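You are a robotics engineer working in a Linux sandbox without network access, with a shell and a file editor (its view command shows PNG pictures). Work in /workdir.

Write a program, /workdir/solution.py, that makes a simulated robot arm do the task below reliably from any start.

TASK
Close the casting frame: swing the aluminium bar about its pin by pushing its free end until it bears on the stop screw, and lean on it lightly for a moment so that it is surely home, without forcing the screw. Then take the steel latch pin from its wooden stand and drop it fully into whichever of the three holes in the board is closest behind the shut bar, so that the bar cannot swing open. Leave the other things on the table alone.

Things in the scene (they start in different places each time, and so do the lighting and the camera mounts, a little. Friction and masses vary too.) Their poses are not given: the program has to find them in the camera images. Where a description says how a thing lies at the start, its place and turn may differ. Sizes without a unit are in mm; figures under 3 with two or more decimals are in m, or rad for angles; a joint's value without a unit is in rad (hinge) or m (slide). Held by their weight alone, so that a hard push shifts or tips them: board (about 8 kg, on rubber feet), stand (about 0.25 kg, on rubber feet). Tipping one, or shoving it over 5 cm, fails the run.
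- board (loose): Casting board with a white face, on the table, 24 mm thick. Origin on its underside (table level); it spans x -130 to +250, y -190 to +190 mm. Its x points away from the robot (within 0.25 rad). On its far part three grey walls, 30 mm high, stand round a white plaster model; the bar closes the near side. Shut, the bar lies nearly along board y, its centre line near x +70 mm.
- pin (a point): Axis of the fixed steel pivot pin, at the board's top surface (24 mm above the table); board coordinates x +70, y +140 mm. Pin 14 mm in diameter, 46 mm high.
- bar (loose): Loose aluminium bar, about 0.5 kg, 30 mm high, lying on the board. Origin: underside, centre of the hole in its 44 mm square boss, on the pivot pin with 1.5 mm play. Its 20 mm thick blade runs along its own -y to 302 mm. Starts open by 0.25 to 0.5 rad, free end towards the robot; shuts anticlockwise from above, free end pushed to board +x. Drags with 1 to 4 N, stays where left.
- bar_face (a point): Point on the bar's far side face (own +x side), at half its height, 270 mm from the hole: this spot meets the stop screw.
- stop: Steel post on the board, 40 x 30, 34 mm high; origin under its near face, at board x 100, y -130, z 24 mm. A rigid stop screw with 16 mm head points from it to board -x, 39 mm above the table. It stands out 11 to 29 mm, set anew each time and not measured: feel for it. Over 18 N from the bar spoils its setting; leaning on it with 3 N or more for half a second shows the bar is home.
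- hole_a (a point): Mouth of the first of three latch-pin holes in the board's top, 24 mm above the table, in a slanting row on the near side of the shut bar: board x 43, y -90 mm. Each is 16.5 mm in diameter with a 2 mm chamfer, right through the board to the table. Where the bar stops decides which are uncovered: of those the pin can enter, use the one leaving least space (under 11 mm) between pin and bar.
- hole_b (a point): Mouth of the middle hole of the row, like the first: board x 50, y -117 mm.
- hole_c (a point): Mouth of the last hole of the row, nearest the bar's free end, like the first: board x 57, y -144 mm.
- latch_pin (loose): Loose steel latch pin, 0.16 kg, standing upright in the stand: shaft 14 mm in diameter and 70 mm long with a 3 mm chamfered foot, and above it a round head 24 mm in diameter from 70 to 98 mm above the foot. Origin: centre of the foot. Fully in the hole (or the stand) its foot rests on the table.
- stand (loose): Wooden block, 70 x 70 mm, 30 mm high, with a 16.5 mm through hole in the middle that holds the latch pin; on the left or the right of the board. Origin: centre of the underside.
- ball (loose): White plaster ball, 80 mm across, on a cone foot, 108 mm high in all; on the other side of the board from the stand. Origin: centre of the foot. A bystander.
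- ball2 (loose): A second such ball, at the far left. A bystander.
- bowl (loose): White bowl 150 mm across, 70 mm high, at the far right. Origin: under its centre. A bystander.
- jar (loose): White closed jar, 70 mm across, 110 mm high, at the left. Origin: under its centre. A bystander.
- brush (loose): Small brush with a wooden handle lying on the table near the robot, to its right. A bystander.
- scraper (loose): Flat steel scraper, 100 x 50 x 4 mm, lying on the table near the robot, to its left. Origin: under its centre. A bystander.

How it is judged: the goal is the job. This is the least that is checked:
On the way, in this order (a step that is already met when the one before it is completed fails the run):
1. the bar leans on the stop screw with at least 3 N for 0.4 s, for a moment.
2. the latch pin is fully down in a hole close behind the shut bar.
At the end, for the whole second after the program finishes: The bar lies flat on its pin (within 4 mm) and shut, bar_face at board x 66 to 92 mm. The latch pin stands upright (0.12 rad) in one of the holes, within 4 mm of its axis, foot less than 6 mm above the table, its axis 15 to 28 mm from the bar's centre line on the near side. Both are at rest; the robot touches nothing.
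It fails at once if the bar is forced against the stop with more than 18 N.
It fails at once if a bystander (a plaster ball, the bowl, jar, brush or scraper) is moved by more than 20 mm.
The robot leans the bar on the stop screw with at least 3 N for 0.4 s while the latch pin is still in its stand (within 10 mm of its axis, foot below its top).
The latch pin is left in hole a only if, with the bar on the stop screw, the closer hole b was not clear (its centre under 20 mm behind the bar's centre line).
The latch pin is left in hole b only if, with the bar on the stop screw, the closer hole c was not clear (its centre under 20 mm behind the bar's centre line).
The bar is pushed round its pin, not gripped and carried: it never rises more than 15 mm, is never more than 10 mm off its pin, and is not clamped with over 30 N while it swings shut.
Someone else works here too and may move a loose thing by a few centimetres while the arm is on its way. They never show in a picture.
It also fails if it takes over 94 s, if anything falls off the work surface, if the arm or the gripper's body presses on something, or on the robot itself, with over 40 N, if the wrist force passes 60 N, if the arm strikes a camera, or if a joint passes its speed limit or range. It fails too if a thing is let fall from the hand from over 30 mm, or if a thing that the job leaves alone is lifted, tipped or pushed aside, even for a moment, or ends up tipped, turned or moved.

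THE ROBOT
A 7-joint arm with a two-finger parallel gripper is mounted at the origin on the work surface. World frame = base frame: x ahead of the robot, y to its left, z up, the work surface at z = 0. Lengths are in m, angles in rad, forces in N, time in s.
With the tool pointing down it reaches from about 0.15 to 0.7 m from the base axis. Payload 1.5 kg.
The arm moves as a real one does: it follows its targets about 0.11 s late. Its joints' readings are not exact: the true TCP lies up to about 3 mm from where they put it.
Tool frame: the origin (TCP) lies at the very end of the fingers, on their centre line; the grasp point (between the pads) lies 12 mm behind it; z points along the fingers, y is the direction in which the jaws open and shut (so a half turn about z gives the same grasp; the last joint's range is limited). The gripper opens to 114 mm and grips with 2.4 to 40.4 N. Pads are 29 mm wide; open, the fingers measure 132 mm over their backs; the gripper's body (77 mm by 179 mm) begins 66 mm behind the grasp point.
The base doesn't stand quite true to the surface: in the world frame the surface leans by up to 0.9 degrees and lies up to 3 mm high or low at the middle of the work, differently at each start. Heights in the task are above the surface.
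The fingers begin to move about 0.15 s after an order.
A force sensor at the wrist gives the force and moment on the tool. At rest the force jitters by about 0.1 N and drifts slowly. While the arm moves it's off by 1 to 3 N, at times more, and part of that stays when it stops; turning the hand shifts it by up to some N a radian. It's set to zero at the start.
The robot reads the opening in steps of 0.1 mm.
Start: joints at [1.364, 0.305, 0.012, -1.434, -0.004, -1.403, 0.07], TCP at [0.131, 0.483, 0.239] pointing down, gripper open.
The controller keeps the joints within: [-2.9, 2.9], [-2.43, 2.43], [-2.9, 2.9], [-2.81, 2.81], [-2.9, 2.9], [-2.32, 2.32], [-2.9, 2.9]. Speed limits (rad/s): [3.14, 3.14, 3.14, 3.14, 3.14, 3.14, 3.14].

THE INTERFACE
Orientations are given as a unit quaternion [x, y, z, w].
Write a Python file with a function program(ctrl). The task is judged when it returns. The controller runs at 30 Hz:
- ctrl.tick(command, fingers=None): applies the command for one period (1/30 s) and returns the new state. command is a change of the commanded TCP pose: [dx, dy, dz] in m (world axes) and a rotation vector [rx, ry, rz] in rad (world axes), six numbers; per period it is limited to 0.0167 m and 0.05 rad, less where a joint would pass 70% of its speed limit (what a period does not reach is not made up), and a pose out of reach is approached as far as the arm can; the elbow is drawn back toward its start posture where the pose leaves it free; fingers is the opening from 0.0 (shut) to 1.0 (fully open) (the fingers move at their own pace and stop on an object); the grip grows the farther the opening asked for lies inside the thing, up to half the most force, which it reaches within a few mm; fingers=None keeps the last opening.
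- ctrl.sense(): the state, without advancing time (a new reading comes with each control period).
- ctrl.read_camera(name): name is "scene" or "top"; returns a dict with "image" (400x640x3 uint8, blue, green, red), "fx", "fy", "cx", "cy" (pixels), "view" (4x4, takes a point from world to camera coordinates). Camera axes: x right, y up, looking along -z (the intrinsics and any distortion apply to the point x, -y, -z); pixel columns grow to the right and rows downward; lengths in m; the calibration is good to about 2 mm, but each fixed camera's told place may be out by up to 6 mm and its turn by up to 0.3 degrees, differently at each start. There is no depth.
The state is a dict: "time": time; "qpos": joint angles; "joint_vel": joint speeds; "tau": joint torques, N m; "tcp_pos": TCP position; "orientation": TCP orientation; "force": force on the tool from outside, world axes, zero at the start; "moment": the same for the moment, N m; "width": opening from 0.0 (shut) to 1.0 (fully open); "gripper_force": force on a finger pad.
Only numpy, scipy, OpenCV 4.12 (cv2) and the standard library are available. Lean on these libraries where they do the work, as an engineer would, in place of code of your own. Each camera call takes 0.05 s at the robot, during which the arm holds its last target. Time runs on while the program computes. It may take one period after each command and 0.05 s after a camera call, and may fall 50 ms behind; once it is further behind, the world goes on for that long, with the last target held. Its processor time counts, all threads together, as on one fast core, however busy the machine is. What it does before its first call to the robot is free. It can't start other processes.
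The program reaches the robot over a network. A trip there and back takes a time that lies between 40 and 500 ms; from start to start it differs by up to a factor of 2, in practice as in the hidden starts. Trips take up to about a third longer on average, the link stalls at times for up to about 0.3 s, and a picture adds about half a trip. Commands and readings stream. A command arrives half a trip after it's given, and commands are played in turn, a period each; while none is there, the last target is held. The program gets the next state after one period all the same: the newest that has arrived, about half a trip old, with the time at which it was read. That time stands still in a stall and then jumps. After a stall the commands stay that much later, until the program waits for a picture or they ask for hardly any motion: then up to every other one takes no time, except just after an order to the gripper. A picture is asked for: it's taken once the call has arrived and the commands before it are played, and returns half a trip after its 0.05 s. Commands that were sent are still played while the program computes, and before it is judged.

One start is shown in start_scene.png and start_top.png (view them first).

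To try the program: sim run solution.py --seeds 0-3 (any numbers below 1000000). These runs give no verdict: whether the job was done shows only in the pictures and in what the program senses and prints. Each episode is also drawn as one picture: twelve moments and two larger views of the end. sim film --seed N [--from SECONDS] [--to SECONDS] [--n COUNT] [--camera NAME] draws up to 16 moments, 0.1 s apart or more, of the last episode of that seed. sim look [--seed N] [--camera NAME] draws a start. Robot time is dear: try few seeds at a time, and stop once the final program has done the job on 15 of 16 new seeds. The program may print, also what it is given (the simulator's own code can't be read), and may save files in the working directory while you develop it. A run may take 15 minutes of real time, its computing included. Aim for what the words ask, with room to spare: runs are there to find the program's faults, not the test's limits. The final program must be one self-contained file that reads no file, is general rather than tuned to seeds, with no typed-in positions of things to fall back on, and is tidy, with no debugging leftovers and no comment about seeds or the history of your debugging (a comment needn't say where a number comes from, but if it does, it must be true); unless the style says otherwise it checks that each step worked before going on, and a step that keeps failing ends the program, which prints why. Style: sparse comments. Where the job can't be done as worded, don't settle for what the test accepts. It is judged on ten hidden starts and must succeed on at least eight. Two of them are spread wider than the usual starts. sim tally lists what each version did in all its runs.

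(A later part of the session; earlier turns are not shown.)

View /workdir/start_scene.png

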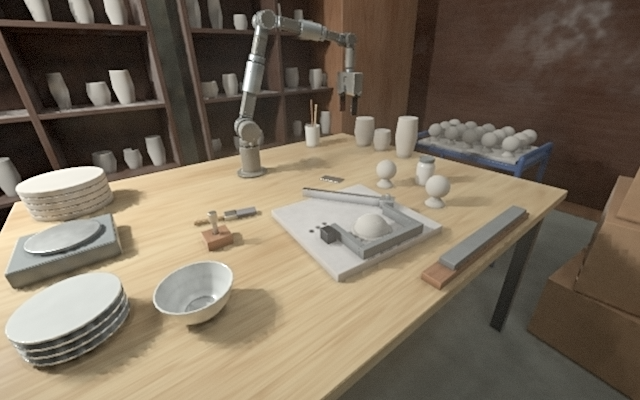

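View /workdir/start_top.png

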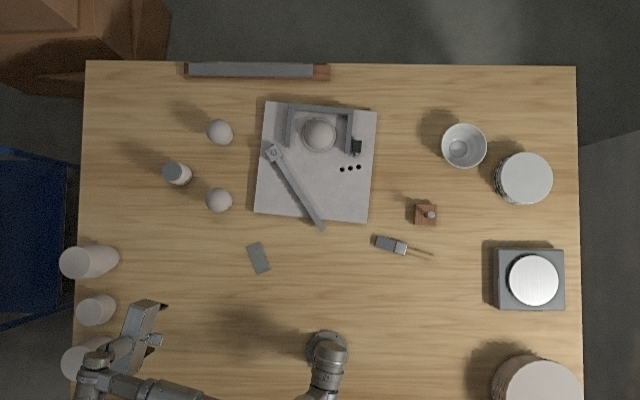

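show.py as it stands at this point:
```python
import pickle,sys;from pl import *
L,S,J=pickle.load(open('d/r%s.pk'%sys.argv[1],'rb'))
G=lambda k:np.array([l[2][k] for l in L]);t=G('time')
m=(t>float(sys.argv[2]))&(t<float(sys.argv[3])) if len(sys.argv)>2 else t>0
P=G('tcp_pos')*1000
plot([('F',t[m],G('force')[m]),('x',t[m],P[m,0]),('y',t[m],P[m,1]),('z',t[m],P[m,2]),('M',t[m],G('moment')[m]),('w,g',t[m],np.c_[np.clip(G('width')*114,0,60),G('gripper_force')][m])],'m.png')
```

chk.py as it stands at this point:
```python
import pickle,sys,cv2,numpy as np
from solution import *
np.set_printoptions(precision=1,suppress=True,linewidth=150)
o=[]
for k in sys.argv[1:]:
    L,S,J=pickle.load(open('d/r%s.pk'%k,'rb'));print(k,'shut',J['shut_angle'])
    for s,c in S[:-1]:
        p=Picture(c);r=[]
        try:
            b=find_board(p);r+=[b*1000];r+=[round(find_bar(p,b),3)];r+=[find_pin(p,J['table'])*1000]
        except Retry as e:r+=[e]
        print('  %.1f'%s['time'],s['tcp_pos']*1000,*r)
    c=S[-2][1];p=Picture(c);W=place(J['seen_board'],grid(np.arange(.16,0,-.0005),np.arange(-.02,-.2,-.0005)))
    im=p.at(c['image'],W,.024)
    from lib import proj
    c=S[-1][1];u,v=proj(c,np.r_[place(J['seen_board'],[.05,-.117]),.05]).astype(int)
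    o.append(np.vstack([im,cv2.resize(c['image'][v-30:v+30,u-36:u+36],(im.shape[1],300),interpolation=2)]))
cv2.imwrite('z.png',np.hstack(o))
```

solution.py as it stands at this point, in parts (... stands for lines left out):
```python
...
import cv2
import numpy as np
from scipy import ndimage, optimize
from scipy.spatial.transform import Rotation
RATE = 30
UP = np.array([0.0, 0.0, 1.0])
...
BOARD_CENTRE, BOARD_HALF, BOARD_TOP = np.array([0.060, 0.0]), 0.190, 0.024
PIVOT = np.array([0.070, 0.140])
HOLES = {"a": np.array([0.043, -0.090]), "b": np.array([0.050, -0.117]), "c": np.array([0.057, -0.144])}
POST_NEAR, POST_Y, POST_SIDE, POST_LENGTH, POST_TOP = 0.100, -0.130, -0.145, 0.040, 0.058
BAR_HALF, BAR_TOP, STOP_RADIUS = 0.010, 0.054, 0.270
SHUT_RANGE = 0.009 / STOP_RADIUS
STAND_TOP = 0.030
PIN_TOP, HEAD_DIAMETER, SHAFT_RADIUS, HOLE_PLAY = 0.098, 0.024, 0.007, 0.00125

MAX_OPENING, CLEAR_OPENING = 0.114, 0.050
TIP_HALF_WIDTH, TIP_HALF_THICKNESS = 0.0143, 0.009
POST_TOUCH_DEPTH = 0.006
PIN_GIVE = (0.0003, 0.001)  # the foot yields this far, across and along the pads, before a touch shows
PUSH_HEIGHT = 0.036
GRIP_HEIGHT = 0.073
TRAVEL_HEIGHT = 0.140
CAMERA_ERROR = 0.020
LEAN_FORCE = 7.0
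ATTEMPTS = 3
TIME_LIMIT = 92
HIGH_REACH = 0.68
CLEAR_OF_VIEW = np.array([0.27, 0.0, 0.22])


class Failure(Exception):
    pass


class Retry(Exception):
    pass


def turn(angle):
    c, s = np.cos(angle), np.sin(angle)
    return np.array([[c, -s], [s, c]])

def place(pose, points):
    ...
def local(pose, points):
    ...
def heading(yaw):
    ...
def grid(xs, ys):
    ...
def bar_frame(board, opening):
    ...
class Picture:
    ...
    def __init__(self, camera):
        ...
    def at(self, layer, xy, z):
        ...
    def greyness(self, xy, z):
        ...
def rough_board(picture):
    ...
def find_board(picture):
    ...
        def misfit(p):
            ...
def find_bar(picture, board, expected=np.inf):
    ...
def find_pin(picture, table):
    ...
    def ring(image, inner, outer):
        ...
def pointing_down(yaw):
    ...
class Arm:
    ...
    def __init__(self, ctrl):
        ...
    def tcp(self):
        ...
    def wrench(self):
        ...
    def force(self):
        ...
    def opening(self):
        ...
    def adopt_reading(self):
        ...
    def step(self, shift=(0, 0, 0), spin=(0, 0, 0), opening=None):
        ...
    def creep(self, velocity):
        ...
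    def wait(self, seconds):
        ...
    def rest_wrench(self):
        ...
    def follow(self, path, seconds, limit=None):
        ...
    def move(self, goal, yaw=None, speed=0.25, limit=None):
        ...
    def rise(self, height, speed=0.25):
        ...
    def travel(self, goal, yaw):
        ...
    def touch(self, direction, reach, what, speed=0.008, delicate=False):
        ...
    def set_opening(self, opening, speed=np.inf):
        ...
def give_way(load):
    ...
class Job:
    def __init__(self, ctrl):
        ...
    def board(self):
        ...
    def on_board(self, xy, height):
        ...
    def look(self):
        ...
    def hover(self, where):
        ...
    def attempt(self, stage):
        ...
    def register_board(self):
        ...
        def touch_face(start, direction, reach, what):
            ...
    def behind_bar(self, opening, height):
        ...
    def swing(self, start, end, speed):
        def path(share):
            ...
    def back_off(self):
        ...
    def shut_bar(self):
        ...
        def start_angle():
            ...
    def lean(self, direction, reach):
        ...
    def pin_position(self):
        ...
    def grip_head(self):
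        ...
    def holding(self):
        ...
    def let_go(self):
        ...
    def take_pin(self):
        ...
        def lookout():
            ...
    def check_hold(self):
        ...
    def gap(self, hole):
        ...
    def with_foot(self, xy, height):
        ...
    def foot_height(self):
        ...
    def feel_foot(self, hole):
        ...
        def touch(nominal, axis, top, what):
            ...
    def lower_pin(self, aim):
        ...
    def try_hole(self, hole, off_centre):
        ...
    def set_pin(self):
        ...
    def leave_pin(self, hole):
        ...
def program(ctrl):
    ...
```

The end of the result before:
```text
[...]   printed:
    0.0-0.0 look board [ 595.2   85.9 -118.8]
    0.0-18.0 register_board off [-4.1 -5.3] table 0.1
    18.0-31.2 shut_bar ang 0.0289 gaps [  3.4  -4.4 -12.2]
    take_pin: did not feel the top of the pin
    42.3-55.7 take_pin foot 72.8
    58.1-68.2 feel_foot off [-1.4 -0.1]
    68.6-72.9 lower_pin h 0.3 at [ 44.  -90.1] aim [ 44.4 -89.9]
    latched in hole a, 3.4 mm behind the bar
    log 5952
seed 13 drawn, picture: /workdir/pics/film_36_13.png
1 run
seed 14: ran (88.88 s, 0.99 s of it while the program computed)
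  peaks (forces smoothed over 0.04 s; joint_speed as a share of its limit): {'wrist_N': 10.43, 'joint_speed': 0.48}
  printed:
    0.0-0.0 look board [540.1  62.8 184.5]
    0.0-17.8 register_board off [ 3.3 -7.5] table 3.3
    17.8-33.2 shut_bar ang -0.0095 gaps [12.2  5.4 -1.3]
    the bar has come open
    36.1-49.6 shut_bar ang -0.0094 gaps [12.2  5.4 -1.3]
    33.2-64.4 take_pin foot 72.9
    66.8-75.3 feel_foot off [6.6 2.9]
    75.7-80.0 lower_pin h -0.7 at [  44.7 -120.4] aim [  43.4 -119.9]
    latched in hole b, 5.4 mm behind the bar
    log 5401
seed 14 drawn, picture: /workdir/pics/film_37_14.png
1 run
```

```bash
cd /workdir; export OMP_NUM_THREADS=1; python3 show.py 5401 54 86; python3 chk.py 5401 5902 6098 5576 | grep -A14 ^5401; sed -n '/^# -* motion/,$p' solution.py
```

View /workdir/m.png

View /workdir/z.png

```text
5401 shut -0.009424081225877142
  0.2 [129.1 481.4 236.5] [540.1  62.8 184.5] 0.788 [454.3 440.4]
  5.7 [677.  -43.9  98. ] [540.1  62.8 185.7] 0.784 [454.4 440.1]
  18.0 [642.8 -64.5  91.9] [540.   62.9 184.7] 0.784 [454.3 440.4]
  18.2 [642.  -62.9  92.5] [539.9  62.8 184.9] 0.788 [454.3 440.3]
  19.8 [397.1  12.8  92.7] [540.2  62.6 184.1] 0.792 [454.3 440.4]
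  24.9 [559.8 -64.1  39.2] [540.1  62.6 184.4] 0.216 [454.3 440.3]
  33.4 [597.2 -65.6 141.6] [540.   62.7 183.9] 0.012 [454.2 440.4]
  36.3 [430.1 490.  143.5] [540.1  62.9 184.3] 0.004 [454.1 440.1]
  36.5 [428.1 492.3 143.2] [540.2  62.9 184.4] 0.008 [454.1 440.2]
  39.3 [554.9 -62.9  91.4] [540.2  62.7 184.3] 0.0 [454.4 440.4]
  41.1 [558.4 -64.   38.2] [540.2  62.7 184.4] -0.004 [454.3 440.5]
  52.4 [430.2 490.1 143.5] [540.2  62.8 184. ] 0.004 [454.1 440.2]
  58.6 [428.6 491.6 143.2] [540.1  62.9 184.4] 0.004 [451.5 437.9]
  67.1 [589.7 -82.8 216.3] [539.9  62.7 183.9] 0.012 the latch pin is not in the picture
# ---------------------------------------------------------------- motion

def pointing_down(yaw):
    return Rotation.from_euler("xz", [np.pi, yaw])


class Arm:
    """Keeps track of the commanded pose and moves it along smooth or guarded paths."""

    def __init__(self, ctrl):
        self.ctrl = ctrl
        self.state = ctrl.sense()
        self.fresh = True
        self.wrenches = [np.r_[self.state["force"], self.state["moment"]]]
        self.adopt_reading()
        # Until the arm has moved once, its reading lies some mm off the controller's target.
        self.in_step = False

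    @property
    def tcp(self):
        return np.array(self.state["tcp_pos"])

    @property
    def wrench(self):
        return np.median(self.wrenches[-3:], 0)

    @property
    def force(self):
        return self.wrench[:3]

    @property
    def opening(self):
        return self.state["width"] * MAX_OPENING

    def adopt_reading(self):
        self.target = self.tcp
        self.rotation = Rotation.from_quat(self.state["orientation"])

    def step(self, shift=(0, 0, 0), spin=(0, 0, 0), opening=None):
        before = self.state["time"]
        if before > TIME_LIMIT:
            raise Failure("out of time")
        self.state = self.ctrl.tick(np.r_[shift, spin], None if opening is None else opening / MAX_OPENING)
        self.target = self.target + shift
        self.rotation = Rotation.from_rotvec(spin) * self.rotation
        self.fresh = self.state["time"] > before
        if self.fresh:
            self.wrenches.append(np.r_[self.state["force"], self.state["moment"]])

    def creep(self, velocity):
        """One period at the given velocity; stands still while the link is stalled."""
        self.step(np.asarray(velocity) / RATE * self.fresh)

    def wait(self, seconds):
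        end = self.state["time"] + seconds
        while self.state["time"] < end:
            self.step()

    def rest_wrench(self):
        self.wait(0.55)
        return np.mean(self.wrenches[-5:], 0)

    def follow(self, path, seconds, limit=None):
        """Ease along path(0..1) -> (position, rotation). False if the force changes by over limit."""
        count = max(int(seconds * RATE), 8)
        start = np.median(self.wrenches[-5:], 0)[:3]
        for share in (1 - np.cos(np.pi * np.arange(1, count + 1) / count)) / 2:
            while limit and not self.fresh:
                self.step()
            position, rotation = path(share)
            self.step(position - self.target, (rotation * self.rotation.inv()).as_rotvec())
            if limit and np.linalg.norm(self.force - start) > limit:
                return False
        return True

    def move(self, goal, yaw=None, speed=0.25, limit=None):
        start, rotation = self.target, self.rotation
        shift = goal - start
        spin = np.zeros(3) if yaw is None else (pointing_down(yaw) * rotation.inv()).as_rotvec()
        distance = np.linalg.norm(shift)
        seconds = max(distance / speed, 2 * np.sqrt(distance), np.linalg.norm(spin) / 0.85)
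        return self.follow(lambda s: (start + s * shift, Rotation.from_rotvec(s * spin) * rotation), seconds, limit)

    def rise(self, height, speed=0.25):
        self.move(np.r_[self.target[:2], height], speed=speed)

    def travel(self, goal, yaw):
        """Move through free space and make sure of having arrived."""
        for _ in range(ATTEMPTS):
            self.move(goal, yaw)
            for _ in range(5):
                self.wait(0.3)
                twist = (Rotation.from_quat(self.state["orientation"]) * self.rotation.inv()).magnitude()
                if self.in_step and np.linalg.norm(self.tcp - goal) < 0.003 and twist < 0.015:
                    return
            self.adopt_reading()
            self.in_step = True
        raise Failure(f"the arm cannot reach {np.round(goal, 3)}")

    def touch(self, direction, reach, what, speed=0.008, delicate=False):
        """Creep until something is felt, back off, and return where the TCP was.

        A delicate, sideways touch goes by the moment, which is less noisy than the force.
        """
        axis, threshold = (np.r_[0, 0, 0, np.cross(UP, direction)], 0.11) if delicate else (np.r_[-direction, 0, 0, 0], 2.5)
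        rest, start = self.rest_wrench(), self.target
        while (self.wrench - rest) @ axis < threshold:
            if (self.target - start) @ direction > reach:
                raise Retry(f"did not feel {what}")
            self.creep(direction * speed)
        contact = self.tcp
        self.move(self.target - direction * ((self.target - contact) @ direction + 0.010))
        self.wait(0.15)
        return contact

    def set_opening(self, opening, speed=np.inf):
        count = int(abs(opening - self.opening) / speed * RATE) + 1
        for value in np.linspace(self.opening, opening, count + 1)[1:]:
            self.step(opening=np.clip(value, 0, MAX_OPENING))


def give_way(load):
    """Sideways velocity that eases the load."""
    size = np.linalg.norm(load[:2]) + 1e-9
    return 0.002 * np.clip(size - 1, 0, 3) * load[:2] / size


# ---------------------------------------------------------------- the job

class Job:
    def __init__(self, ctrl):
        self.ctrl = ctrl
        self.arm = Arm(ctrl)
        self.picture = None
        self.seen_board = None
        self.camera_offset = np.zeros(2)
        self.table = 0.0
        self.shut_angle = None
        self.foot_below_tcp = 0.0
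        self.grip_turn = None

    @property
    def board(self):
        return self.seen_board + np.r_[self.camera_offset, 0]

    def on_board(self, xy, height):
        return np.r_[place(self.board, xy), self.table + height]

    def look(self):
        """Take a picture and tell whether the board has been moved since the last one."""
        self.picture = Picture(self.ctrl.read_camera("top"))
        pose = find_board(self.picture)
        marks = [PIVOT, HOLES["b"]]
        moved = self.seen_board is None or np.abs(place(pose, marks) - place(self.seen_board, marks)).max() > 0.005
        if moved:
            self.seen_board = pose
        return moved

    def hover(self, where):
        """Go to where() -> (position, yaw) and look again, until the goal stays put."""
        for _ in range(ATTEMPTS + 1):
            goal, yaw = where()
            self.arm.travel(goal, yaw)
            self.look()
            if np.linalg.norm(where()[0] - goal) < 0.008:
                return
        raise Retry("things keep moving")

    def attempt(self, stage):
        for _ in range(ATTEMPTS):
            try:
                return stage()
            except Retry as reason:
                print(f"{stage.__name__}: {reason}")
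                clear = self.table + TRAVEL_HEIGHT + self.foot_below_tcp
                self.arm.rise(max(self.arm.target[2], clear), speed=0.1)
                self.arm.move(CLEAR_OF_VIEW)
        raise Failure(f"{stage.__name__} failed {ATTEMPTS} times")

    def register_board(self):
        """Touch the stop post's top, side and near face."""
        arm = self.arm
        arm.set_opening(0.0)
        self.look()
        middle = POST_NEAR + POST_LENGTH / 2 - 0.005
        self.hover(lambda: (self.on_board([middle, POST_Y], POST_TOP + 0.04), self.board[2]))
        ahead, left = heading(self.board[2]), heading(self.board[2] + np.pi / 2)

        arm.move(self.on_board([middle, POST_Y], POST_TOP + 0.013))
        self.table = arm.touch(-UP, 0.028, "the top of the post")[2] - POST_TOP

        def touch_face(start, direction, reach, what):
            arm.rise(self.table + POST_TOP + 0.010)
            arm.move(self.on_board(start, POST_TOP + 0.010))
            if not arm.move(self.on_board(start, POST_TOP - POST_TOUCH_DEPTH), speed=0.025, limit=6):
                raise Retry(f"blocked beside {what}")
            return local(self.board, arm.touch(direction, reach, what, speed=0.012)[:2])

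        side = POST_SIDE - TIP_HALF_THICKNESS
        felt = touch_face([middle, side - CAMERA_ERROR], left, 2 * CAMERA_ERROR + 0.005, "the side of the post")
        self.camera_offset = self.camera_offset + (felt[1] - side) * left[:2]
        near = POST_NEAR - TIP_HALF_WIDTH
        felt = touch_face([near - CAMERA_ERROR, POST_Y - 0.003], ahead, 2 * CAMERA_ERROR + 0.005, "the face of the post")
        self.camera_offset = self.camera_offset + (felt[0] - near) * ahead[:2]

        arm.rise(self.table + BAR_TOP + 0.035)
        if self.look() or np.linalg.norm(self.camera_offset) > 1.25 * CAMERA_ERROR:
            self.camera_offset = np.zeros(2)
            raise Retry("the post was not where the picture put it")

    def behind_bar(self, opening, height):
        """Pose at which the fingers just meet the free end of the bar, open by that angle."""
        bar = bar_frame(self.board, opening)
        return np.r_[place(bar, [-BAR_HALF - TIP_HALF_WIDTH, -STOP_RADIUS]), self.table + height], bar[2]

    def swing(self, start, end, speed):
        def path(share):
            position, yaw = self.behind_bar(start + share * (end - start), PUSH_HEIGHT)
            return position, pointing_down(yaw)

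        if not self.arm.follow(path, (start - end) * STOP_RADIUS / speed, limit=10):
            self.back_off()
            raise Retry("the bar is blocked before its stop")

    def back_off(self):
        self.arm.move(self.arm.target - 0.022 * self.arm.rotation.as_matrix()[:, 0])

    def shut_bar(self):
        arm = self.arm
        slow_from, check_at = SHUT_RANGE + 0.03, SHUT_RANGE + 0.16

        def start_angle():
            return max(find_bar(self.picture, self.seen_board) + 0.09, check_at + 0.02)

        arm.set_opening(0.0)
        self.look()
        self.hover(lambda: self.behind_bar(start_angle(), BAR_TOP + 0.035))
        start = start_angle()
        arm.move(*self.behind_bar(start, BAR_TOP + 0.010))
        if not arm.move(*self.behind_bar(start, PUSH_HEIGHT), speed=0.03, limit=6):
            raise Retry("no room behind the bar")
        self.swing(start, check_at, 0.055)
        if self.look():
            self.back_off()
            raise Retry("the board has moved")
        self.swing(check_at, slow_from, 0.035)
        arm.move(arm.target, self.board[2])
        contact = self.lean(heading(self.board[2]), (slow_from + SHUT_RANGE) * STOP_RADIUS + 0.015)
        x, y = local(self.board, contact[:2])
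        self.shut_angle = np.arctan2(PIVOT[0] - (x + TIP_HALF_WIDTH + BAR_HALF), PIVOT[1] - y)
        if abs(self.shut_angle) > SHUT_RANGE + 0.012:
            raise Retry("the bar stopped where the screw cannot be")
        arm.rise(self.table + TRAVEL_HEIGHT)

    def lean(self, direction, reach):
        """Creep on to the screw, lean on it for a second, back off, and return where the TCP was."""
        arm = self.arm
        arm.wait(0.3)
        start, places, loads = arm.target, [], []
        leaning_since, deadline = None, arm.state["time"] + 14
        while leaning_since is None or arm.state["time"] < leaning_since + 1.0:
            if (arm.target - start) @ direction > reach or arm.state["time"] > deadline:
                self.back_off()
                raise Retry("did not feel the stop screw")
            places.append(arm.tcp @ direction)
            loads.append(-arm.force @ direction)
            # What was felt while the bar still slid is its drag plus the sensor's error.
            sliding = np.array(loads)[np.array(places) < places[-1] - 0.001][-45:]
            load = loads[-1] - (np.median(sliding) if len(sliding) else loads[0])
            if load < LEAN_FORCE - 2:
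                leaning_since = None
            elif leaning_since is None:
                leaning_since = arm.state["time"]
            arm.creep(direction * np.interp(load - LEAN_FORCE, [-5, -0.5, 2, 4], [0.005, 0, 0, -0.015]))
        contact = arm.tcp
        self.back_off()
        return contact

    def pin_position(self):
        return find_pin(self.picture, self.table) + self.camera_offset

    def grip_head(self):
        arm = self.arm
        arm.set_opening(HEAD_DIAMETER - 0.002, speed=0.035)
        arm.set_opening(HEAD_DIAMETER - 0.010)
        arm.wait(0.5)
        return self.holding()

    def holding(self):
        return abs(self.arm.opening - HEAD_DIAMETER) < 0.003 and self.arm.state["gripper_force"] > 2

    def let_go(self):
        arm = self.arm
        arm.set_opening(HEAD_DIAMETER + 0.006, speed=0.025)
        arm.set_opening(CLEAR_OPENING)
        arm.wait(0.45)

    def take_pin(self):
        """Feel the pin's height, grip its head and draw it out of the stand."""
        arm = self.arm
        arm.set_opening(0.0)
        self.look()
        side = np.sign(self.pin_position()[1])
        self.grip_turn = side * np.pi / 2

        def lookout():
            # Crosswise and outboard, the hand leaves the pin in the camera's view.
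            aside = self.pin_position() + [-0.03, 0.06 * side]
            return np.r_[aside, self.table + TRAVEL_HEIGHT], self.board[2] + self.grip_turn

        self.hover(lookout)
        if find_bar(self.picture, self.seen_board, self.shut_angle) > self.shut_angle + 0.05:
            print("the bar has come open")
            self.attempt(self.shut_bar)
            self.hover(lookout)

        arm.move(np.r_[self.pin_position(), self.table + PIN_TOP + 0.016])
        table = arm.touch(-UP, 0.032, "the top of the pin")[2] - PIN_TOP
        arm.set_opening(CLEAR_OPENING)
        self.hover(lookout)
        pin = find_pin(self.picture, table) + self.camera_offset
        arm.move(np.r_[pin, table + PIN_TOP + 0.012])
        arm.wait(0.2)
        if not arm.move(np.r_[pin, table + GRIP_HEIGHT], speed=0.035, limit=6):
            raise Retry("no room round the head of the pin")
        rest = arm.rest_wrench()[:3]
        if not self.grip_head():
            self.let_go()
            raise Retry("the fingers did not close on the head of the pin")
        self.foot_below_tcp = arm.tcp[2] - table
        while arm.target[2] < table + self.foot_below_tcp + STAND_TOP + 0.005:
            arm.creep(np.r_[give_way(arm.force - rest), 0.025])
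        inward = min(1, HIGH_REACH / np.linalg.norm(arm.target[:2]))
        arm.move(np.r_[arm.target[:2] * inward, self.table + self.foot_below_tcp + TRAVEL_HEIGHT])
        self.check_hold()

    def check_hold(self):
        if not self.holding():
            raise Failure("the pin is no longer between the fingers")

    def gap(self, hole):
        """Space between the shut bar and a pin standing in the middle of that hole."""
        return -local(np.r_[PIVOT, -self.shut_angle], HOLES[hole])[0] - BAR_HALF - SHAFT_RADIUS

    def with_foot(self, xy, height):
        return self.on_board(xy, height + self.foot_below_tcp)

    def foot_height(self):
        return self.arm.tcp[2] - self.table - self.foot_below_tcp

    def feel_foot(self, hole):
        """Touch the pin's foot to the post and to the bar. Return its offset from the TCP, in board axes."""
        arm = self.arm

        def touch(nominal, axis, top, what):
            margin = 0.013
            start = nominal - margin * np.eye(2)[axis]
            arm.move(self.with_foot(start, POST_TOP + 0.010))
            if not arm.move(self.with_foot(start, top - 0.009), speed=0.028, limit=6):
                raise Retry(f"the pin is blocked beside {what}")
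            direction = heading(self.board[2] + axis * np.pi / 2)
            contact = arm.touch(direction, 2 * margin + 0.004, f"{what} with the pin", delicate=True)
            return (nominal - local(self.board, contact[:2]))[axis] + PIN_GIVE[axis]

        arm.move(self.with_foot([HOLES["a"][0], POST_SIDE - 0.02], POST_TOP + 0.016))
        y = touch(np.array([POST_NEAR + 0.010, POST_SIDE - SHAFT_RADIUS]), 1, POST_TOP, "the post")
        arm.rise(self.table + self.foot_below_tcp + POST_TOP + 0.010)
        x = touch(HOLES[hole] + [self.gap(hole), -y], 0, BAR_TOP, "the bar")
        return np.array([x, y])

    def lower_pin(self, aim):
        """Lower the pin, giving way sideways, until it meets something. Return the foot's height."""
        arm = self.arm
        rest = arm.rest_wrench()[:3]
        aim = place(self.board, aim)
        pressed_since, guided = None, False
        while self.foot_height() > -0.008:
            load = arm.force - rest
            sideways = np.linalg.norm(load[:2])
            if load[2] < 3.5 and sideways < 5.5:
                pressed_since = None
            elif pressed_since is None:
                pressed_since = arm.state["time"]
            elif self.foot_height() < 0.004 or arm.state["time"] > pressed_since + 0.8:
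                break
            guided = guided or sideways > 1.5 or self.foot_height() < BOARD_TOP + 0.003
            drift = give_way(load) if guided else np.clip(1.5 * (aim - arm.tcp[:2]), -0.005, 0.005)
            descent = np.interp(self.foot_height(), [0.003, 0.007], [0.005, 0.012])
            descent *= np.interp(max(load[2], sideways - 2), [1.5, 4, 9, 12], [1, 0, 0, -1])
            arm.creep(np.r_[drift, -descent])
        return self.foot_height()

    def try_hole(self, hole, off_centre):
        arm = self.arm
        # Close to the bar, use the hole's play to keep clear of it.
        centre = HOLES[hole] - off_centre - [np.clip(0.002 - self.gap(hole), 0, HOLE_PLAY), 0]
        above = BOARD_TOP + 0.012
        for nudge in ([0, 0], [0, 0.006], [0, -0.006]):
            arm.move(self.with_foot(centre + nudge, above), speed=0.025)
            height = self.lower_pin(centre + nudge)
            self.check_hold()
            if abs(height) < 0.005:
                return True
            print(f"hole {hole}: the pin stopped {height * 1000:.0f} mm above the table")
            arm.rise(self.table + self.foot_below_tcp + above, speed=0.03)
            if abs(height - BOARD_TOP) > 0.003:
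                break
        return False

    def set_pin(self):
        holes = sorted((hole for hole in HOLES if 0 <= self.gap(hole) < 0.011), key=self.gap)
        if not holes:
            raise Failure("no hole lies close behind the bar")
        self.hover(lambda: (self.with_foot([0.02, POST_SIDE], TRAVEL_HEIGHT), self.board[2] + self.grip_turn))
        self.check_hold()
        off_centre = self.feel_foot(holes[0])
        for hole in holes:
            if self.try_hole(hole, off_centre):
                return hole
        raise Retry("the pin does not go into any hole")

    def leave_pin(self, hole):
        """Turn the loose jaws round the head to stand the pin upright, check that it is there, and withdraw."""
        arm = self.arm
        arm.rise(arm.tcp[2] + 0.002)
        arm.set_opening(HEAD_DIAMETER + 0.005, speed=0.025)
        arm.wait(0.3)
        arm.move(self.with_foot(HOLES[hole], 0.006), speed=0.02)
        arm.move(arm.target, self.board[2])
        arm.wait(0.3)
        standing = self.grip_head()
        self.let_go()
        arm.rise(self.table + TRAVEL_HEIGHT, speed=0.08)
        arm.wait(0.3)
        if not standing:
            raise Failure("the pin does not stand in its hole")


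def program(ctrl):
    job = Job(ctrl)
    try:
        job.attempt(job.register_board)
        job.attempt(job.shut_bar)
        job.attempt(job.take_pin)
        hole = job.attempt(job.set_pin)
        job.leave_pin(hole)
    except Failure as reason:
        print(f"stopped: {reason}")
    else:
        print(f"latched in hole {hole}, {job.gap(hole) * 1000:.1f} mm behind the bar")
```

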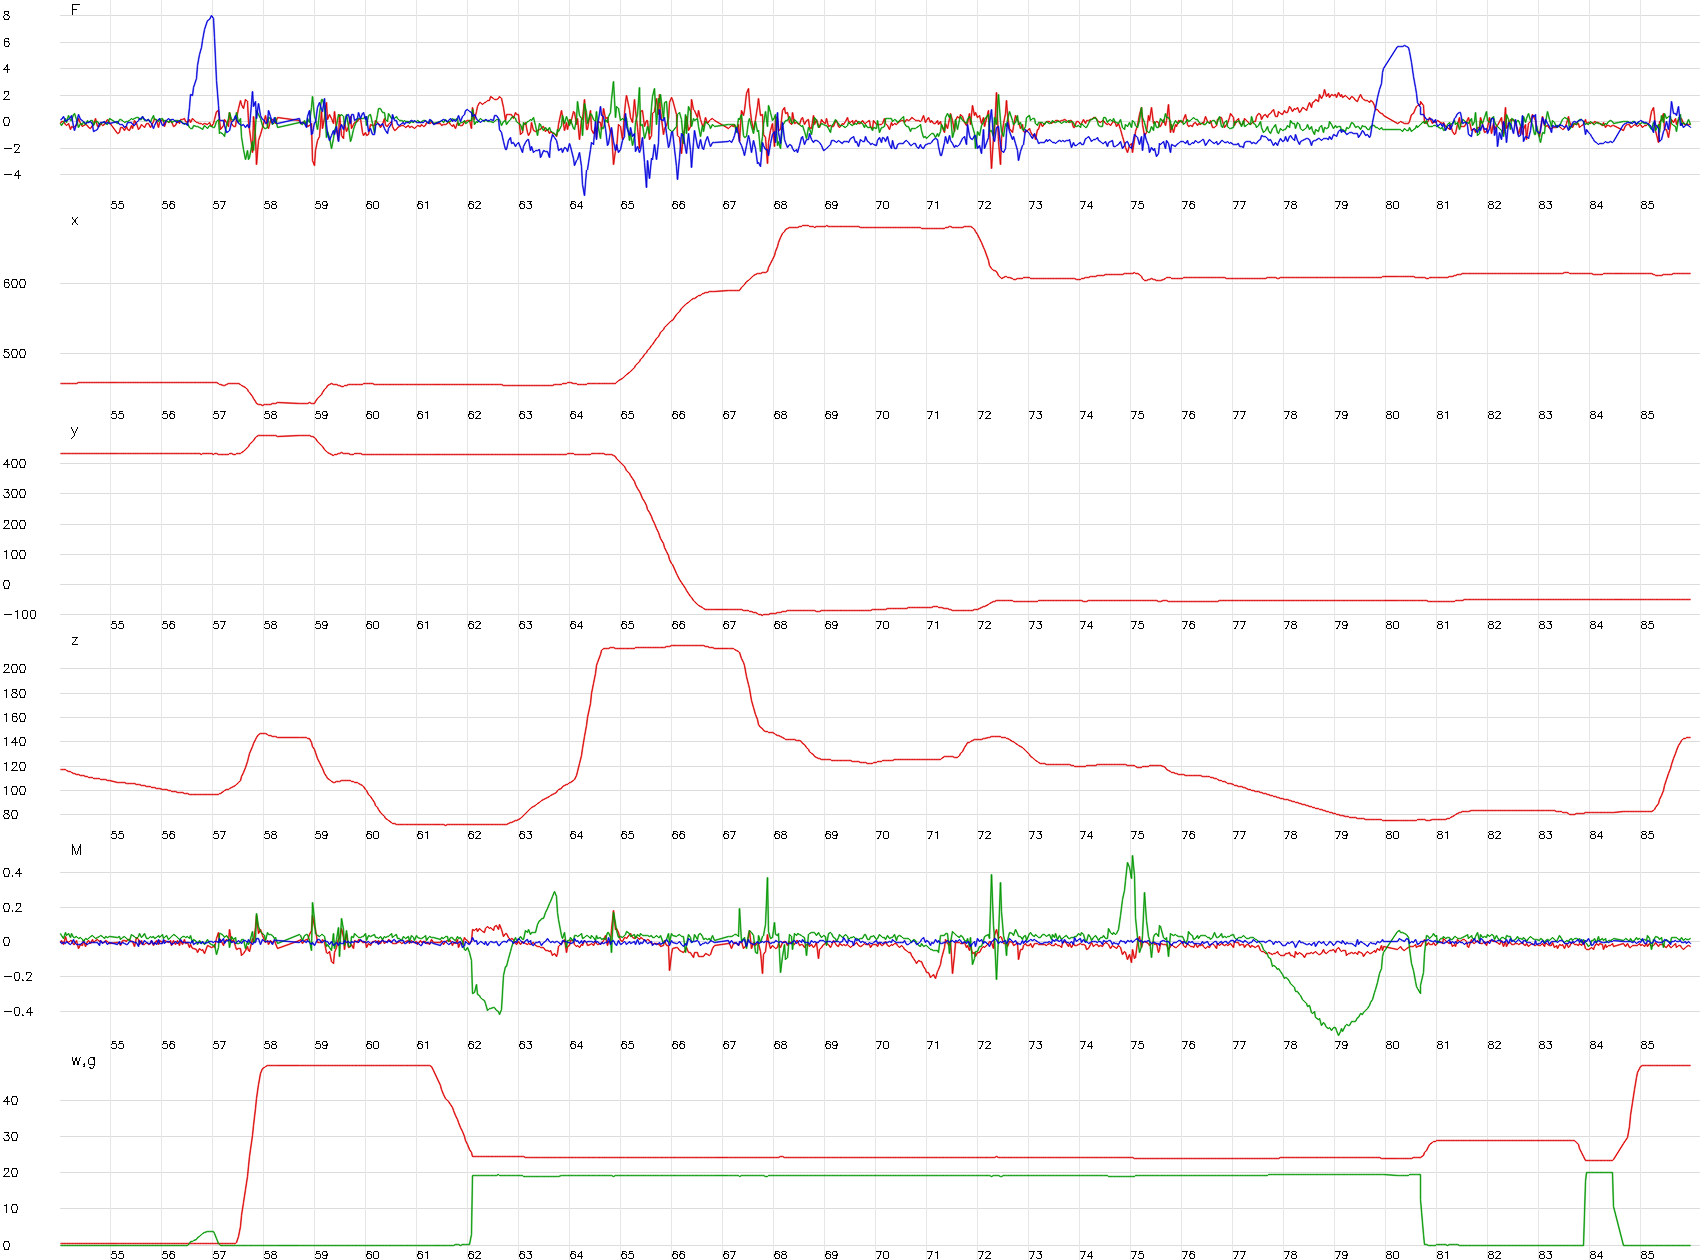

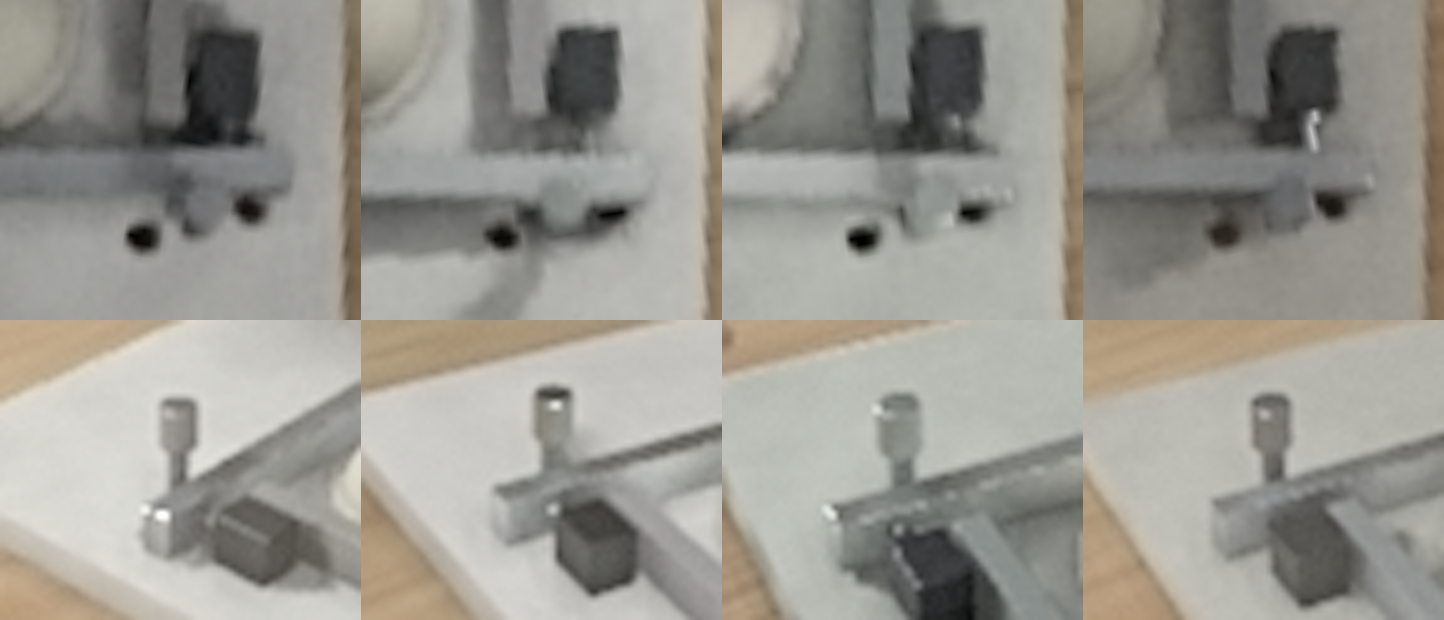

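```bash
cd /workdir; python3 - <<'E'
s=open('solution.py').read()
def R(a,b):
    global s
    assert s.count(a)==1,a
    s=s.replace(a,b)
R('''        arm.set_opening(CLEAR_OPENING)
        self.hover(lookout)
        pin = find_pin(self.picture, table) + self.camera_offset
''','''        upright = find_pin(self.picture, table)
        arm.rise(table + PIN_TOP + 0.020)
        arm.set_opening(CLEAR_OPENING)
        self.hover(lookout)
        seen = find_pin(self.picture, table)
        # A small change means that the pin leans in its stand; the jaws will right it.
        pin = (upright if np.linalg.norm(seen - upright) < 0.007 else seen) + self.camera_offset
''')
R('''        axis, threshold = (np.r_[0, 0, 0, np.cross(UP, direction)], 0.11) if delicate else (np.r_[-direction, 0, 0, 0], 2.5)
''','''        if delicate:
            axis, threshold = np.r_[0, 0, 0, np.cross(UP, direction)], 0.11
        else:
            axis, threshold = np.r_[-direction, 0, 0, 0], 2.5
''')
R("# the foot yields this far, across and along the pads, before a touch shows","# about how far the foot yields, across and along the pads, before a touch shows")
R('''            return local(self.board, arm.touch(direction, reach, what, speed=0.012)[:2])''','''            contact = arm.touch(direction, 2 * CAMERA_ERROR + 0.005, what, speed=0.012)
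            return local(self.board, contact[:2])''')
R("def touch_face(start, direction, reach, what)","def touch_face(start, direction, what)")
R("left, 2 * CAMERA_ERROR + 0.005, ","left, ")
R("ahead, 2 * CAMERA_ERROR + 0.005, ","ahead, ")
R('''class Failure(Exception):
    pass''','''class Failure(Exception):
    """Ends the program."""''')
R('''class Retry(Exception):
    pass''','''class Retry(Exception):
    """Starts the current stage again."""''')
open('solution.py','w').write(s)
E
sim run solution.py --seeds 2000-2007
```

```text
seed 2000: ran (71.54 s, 0.12 s of it while the program computed)
  peaks (forces smoothed over 0.04 s; joint_speed as a share of its limit): {'wrist_N': 9.21, 'joint_speed': 0.49}
  printed:
    latched in hole b, 5.5 mm behind the bar
seed 2001: ran (72.51 s, 0.12 s of it while the program computed)
  peaks (forces smoothed over 0.04 s; joint_speed as a share of its limit): {'wrist_N': 9.32, 'joint_speed': 0.41}
  printed:
    latched in hole b, 1.8 mm behind the bar
seed 2002: ran (70.84 s, 0.12 s of it while the program computed)
  peaks (forces smoothed over 0.04 s; joint_speed as a share of its limit): {'wrist_N': 9.1, 'joint_speed': 0.45}
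  printed:
    latched in hole b, 6.2 mm behind the bar
seed 2003: ran (73.17 s, 0.12 s of it while the program computed)
  peaks (forces smoothed over 0.04 s; joint_speed as a share of its limit): {'wrist_N': 9.43, 'joint_speed': 0.52}
  printed:
    latched in hole c, 4.8 mm behind the bar
seed 2004: ran (71.31 s, 0.1 s of it while the program computed)
  peaks (forces smoothed over 0.04 s; joint_speed as a share of its limit): {'wrist_N': 9.38, 'joint_speed': 0.52}
  printed:
    latched in hole b, 3.8 mm behind the bar
seed 2005: ran (67.57 s, 0.14 s of it while the program computed)
  peaks (forces smoothed over 0.04 s; joint_speed as a share of its limit): {'wrist_N': 9.4, 'joint_speed': 0.52}
  printed:
    latched in hole a, 2.5 mm behind the bar
seed 2006: ran (69.59 s, 0.22 s of it while the program computed)
  peaks (forces smoothed over 0.04 s; joint_speed as a share of its limit): {'wrist_N': 9.85, 'joint_speed': 0.54}
  printed:
    latched in hole a, 6.9 mm behind the bar
seed 2007: ran (68.45 s, 0.21 s of it while the program computed)
  peaks (forces smoothed over 0.04 s; joint_speed as a share of its limit): {'wrist_N': 11.61, 'joint_speed': 0.49}
  printed:
    latched in hole a, 6.9 mm behind the bar
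seed 2000 drawn, picture: /workdir/pics/film_45_2000.png
seed 2001 drawn, picture: /workdir/pics/film_45_2001.png
seed 2002 drawn, picture: /workdir/pics/film_45_2002.png
seed 2003 drawn, picture: /workdir/pics/film_45_2003.png
seed 2004 drawn, picture: /workdir/pics/film_45_2004.png
seed 2005 drawn, picture: /workdir/pics/film_45_2005.png
seed 2006 drawn, picture: /workdir/pics/film_45_2006.png
seed 2007 drawn, picture: /workdir/pics/film_45_2007.png
8 run
```

```bash
cd /workdir; cat > ends.py <<'E'
import sys,glob,cv2,numpy as np
o=[]
for s in range(int(sys.argv[1]),int(sys.argv[1])+8):
    a=cv2.imread(glob.glob(f'pics/film_*_{s}.png')[0])
    o.append(np.hstack([cv2.resize(a[735:975,130:530],(480,288),interpolation=2),cv2.resize(a[835:1005,710:1050],(520,288),interpolation=2)]))
cv2.imwrite('m.png',np.vstack([np.hstack(o[i:i+2]) for i in range(0,8,2)]))
E
python3 ends.py 2000
```

View /workdir/m.png

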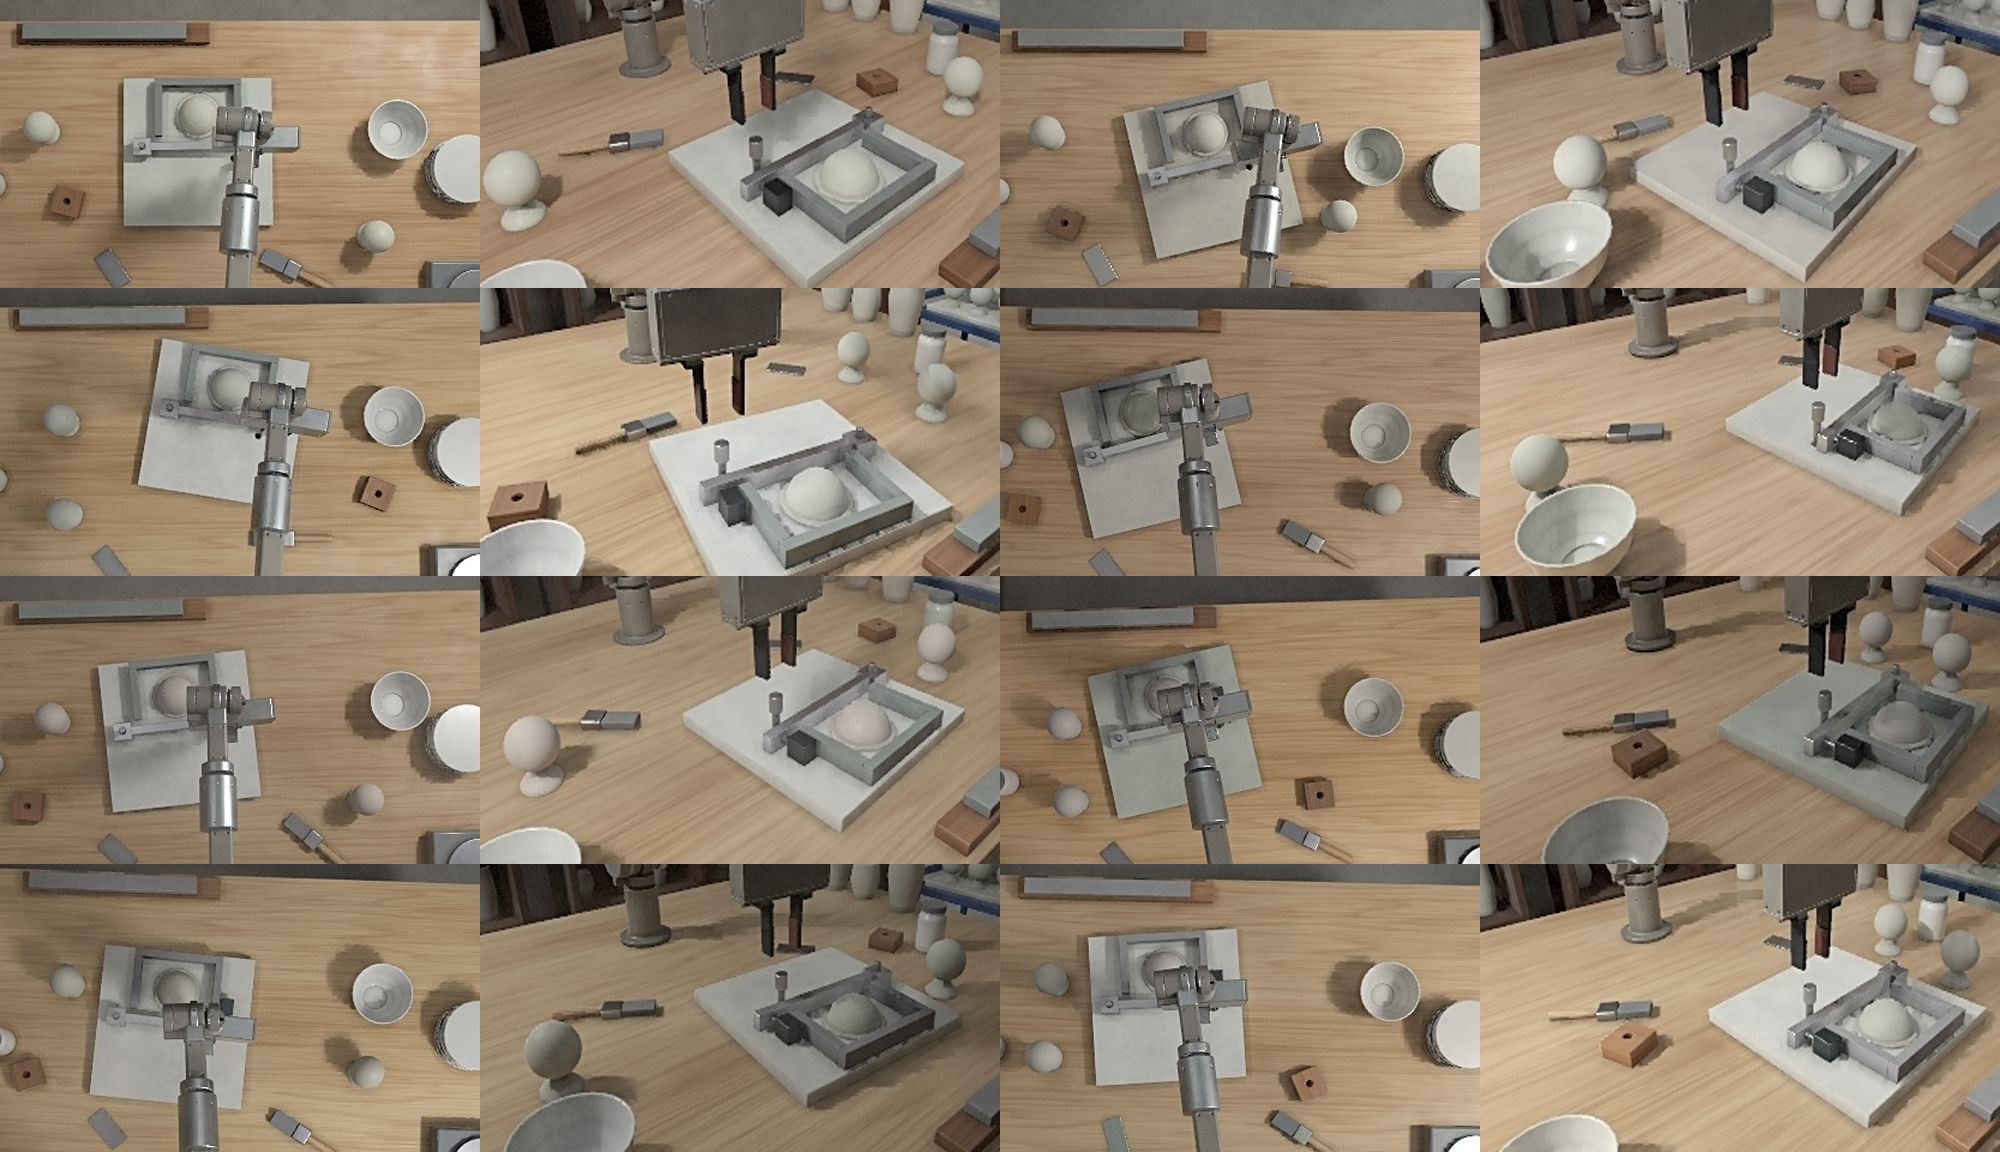

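```bash
cd /workdir; sim run solution.py --seeds 2008-2015 | grep -v drawn; python3 ends.py 2008; sim tally
```

View /workdir/m.png

```text
seed 2008: ran (71.0 s, 0.05 s of it while the program computed)
  peaks (forces smoothed over 0.04 s; joint_speed as a share of its limit): {'wrist_N': 11.0, 'joint_speed': 0.57}
  printed:
    latched in hole a, 6.1 mm behind the bar
seed 2009: ran (68.0 s, 0.16 s of it while the program computed)
  peaks (forces smoothed over 0.04 s; joint_speed as a share of its limit): {'wrist_N': 10.01, 'joint_speed': 0.52}
  printed:
    latched in hole b, 0.1 mm behind the bar
seed 2010: ran (74.93 s, 0.05 s of it while the program computed)
  peaks (forces smoothed over 0.04 s; joint_speed as a share of its limit): {'wrist_N': 9.45, 'joint_speed': 0.54}
  printed:
    latched in hole c, 2.6 mm behind the bar
seed 2011: ran (71.49 s, 0.17 s of it while the program computed)
  peaks (forces smoothed over 0.04 s; joint_speed as a share of its limit): {'wrist_N': 9.5, 'joint_speed': 0.55}
  printed:
    latched in hole b, 5.6 mm behind the bar
seed 2012: ran (74.41 s, 0.2 s of it while the program computed)
  peaks (forces smoothed over 0.04 s; joint_speed as a share of its limit): {'wrist_N': 9.39, 'joint_speed': 0.5}
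  printed:
    latched in hole c, 2.3 mm behind the bar
seed 2013: ran (71.38 s, 0.05 s of it while the program computed)
  peaks (forces smoothed over 0.04 s; joint_speed as a share of its limit): {'wrist_N': 9.8, 'joint_speed': 0.41}
  printed:
    latched in hole c, 2.1 mm behind the bar
seed 2014: ran (70.86 s, 0.1 s of it while the program computed)
  peaks (forces smoothed over 0.04 s; joint_speed as a share of its limit): {'wrist_N': 10.95, 'joint_speed': 0.51}
  printed:
    latched in hole c, 1.4 mm behind the bar
seed 2015: ran (70.11 s, 0.11 s of it while the program computed)
  peaks (forces smoothed over 0.04 s; joint_speed as a share of its limit): {'wrist_N': 9.48, 'joint_speed': 0.42}
  printed:
    latched in hole a, 4.7 mm behind the bar
8 run
version 1, grab.py: 12 runs, on seeds 0-11; peak wrist force 1 N, highest fall 0 mm, largest shift of a thing to be left alone 0 mm
version 2, e1.py: 1 runs, on seeds 2; peak wrist force 14 N, highest fall 0 mm, largest shift of a thing to be left alone 0 mm
version 3, e2.py: 1 runs, on seeds 6; peak wrist force 10 N, highest fall 0 mm, largest shift of a thing to be left alone 0 mm
version 4, dev.py: 3 runs, on seeds 0-2; peak wrist force 10 N, highest fall 0 mm, largest shift of a thing to be left alone 0 mm
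version 5, dev.py: 6 runs, on seeds 3-8; peak wrist force 11 N, highest fall 0 mm, largest shift of a thing to be left alone 3 mm
version 6, dev.py: 3 runs, on seeds 1,6,138; peak wrist force 9 N, highest fall 0 mm, largest shift of a thing to be left alone 1 mm
version 7, dev.py: 4 runs, on seeds 9-10,111,153; peak wrist force 10 N, highest fall 0 mm, largest shift of a thing to be left alone 3 mm
version 8, dev.py: 4 runs, on seeds 10-11,149,157; peak wrist force 10 N, highest fall 0 mm, largest shift of a thing to be left alone 3 mm
version 9, devB.py: 1 runs, on seeds 12; peak wrist force 18 N, highest fall 0 mm, largest shift of a thing to be left alone 0 mm
version 10, devC.py: 1 runs, on seeds 13; peak wrist force 10 N, highest fall 0 mm, largest shift of a thing to be left alone 0 mm
version 11, devD.py: 1 runs, on seeds 14; peak wrist force 10 N, highest fall 0 mm, largest shift of a thing to be left alone 3 mm
version 12, solution.py as it stands: 16 runs, on seeds 2000-2015; peak wrist force 12 N, highest fall 0 mm, largest shift of a thing to be left alone 2 mm
```

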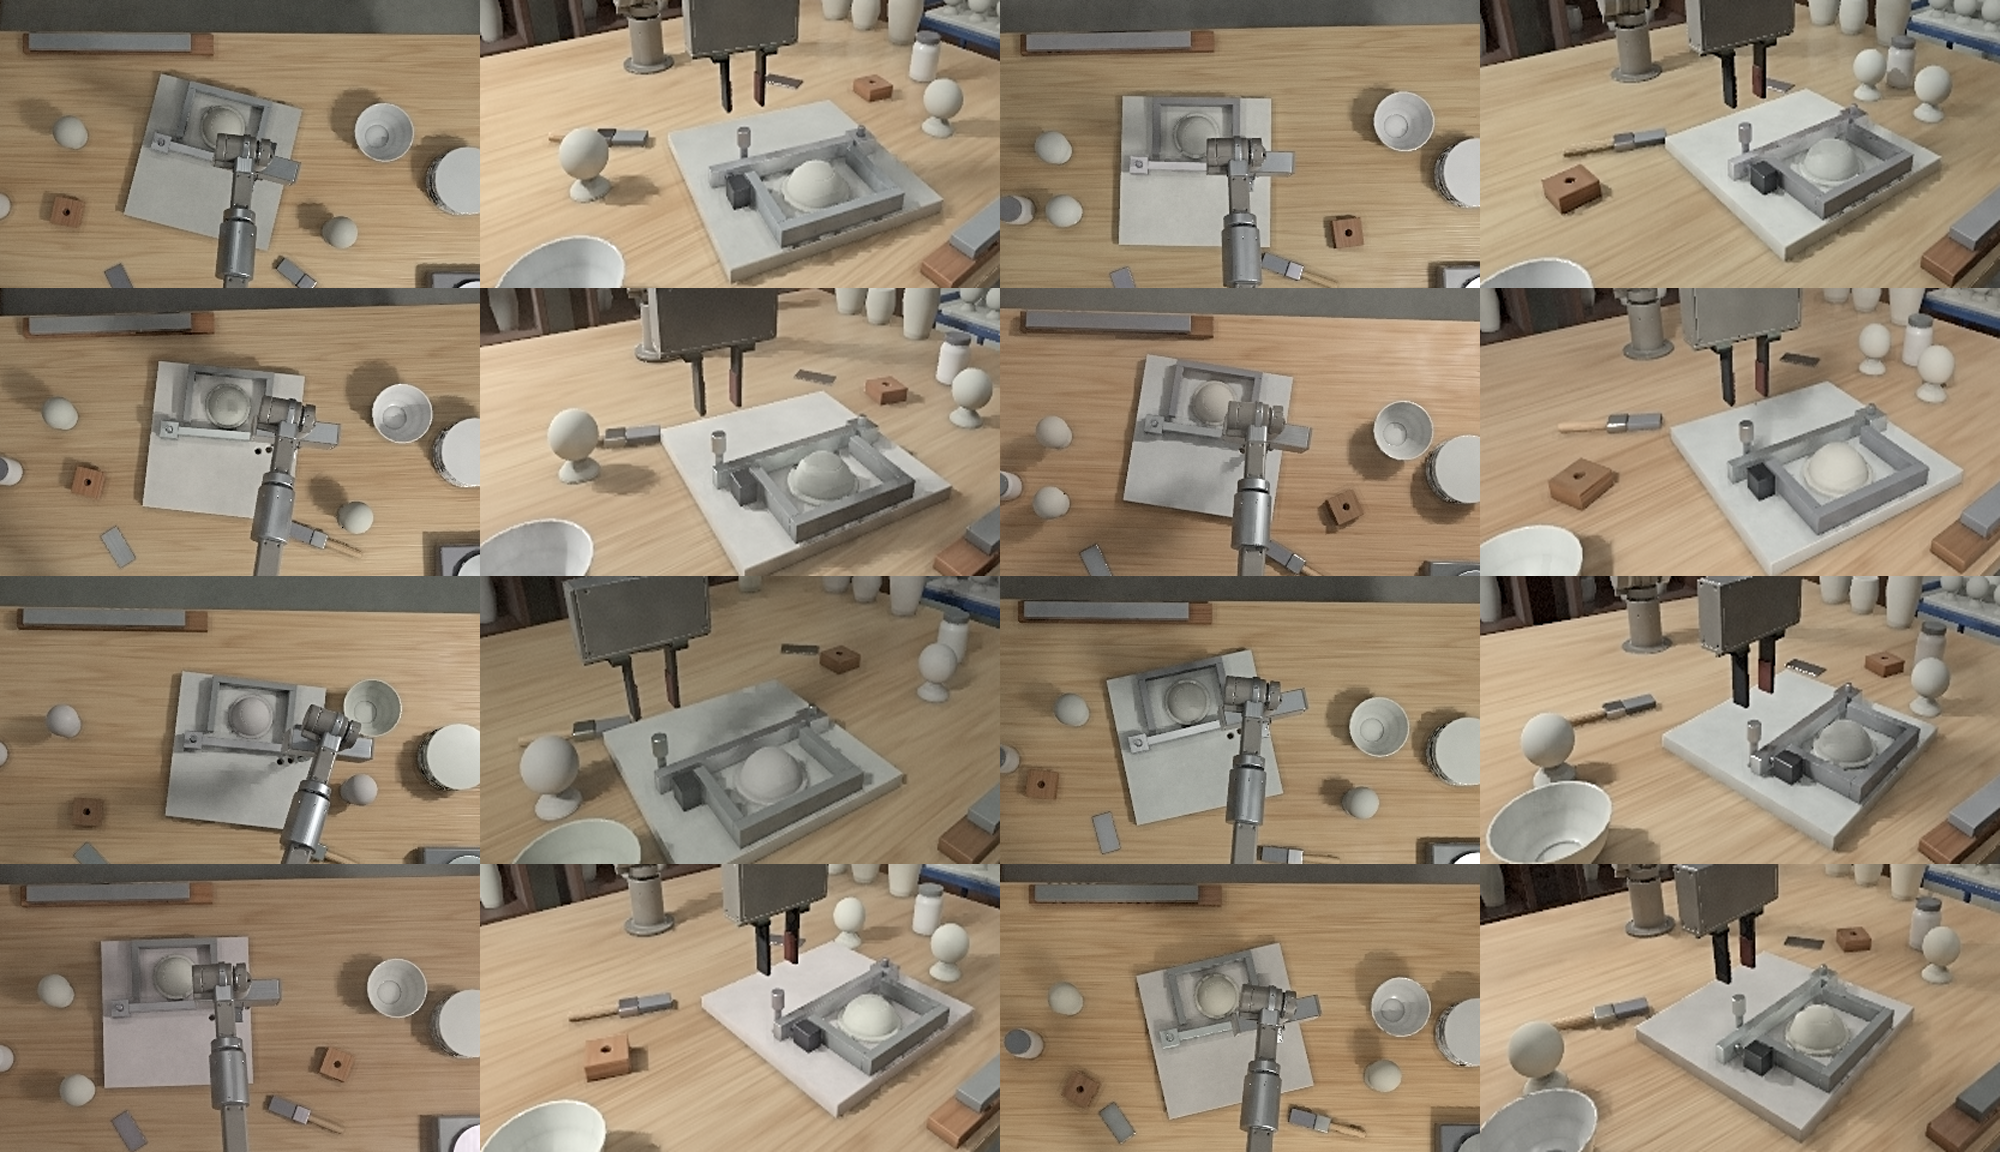

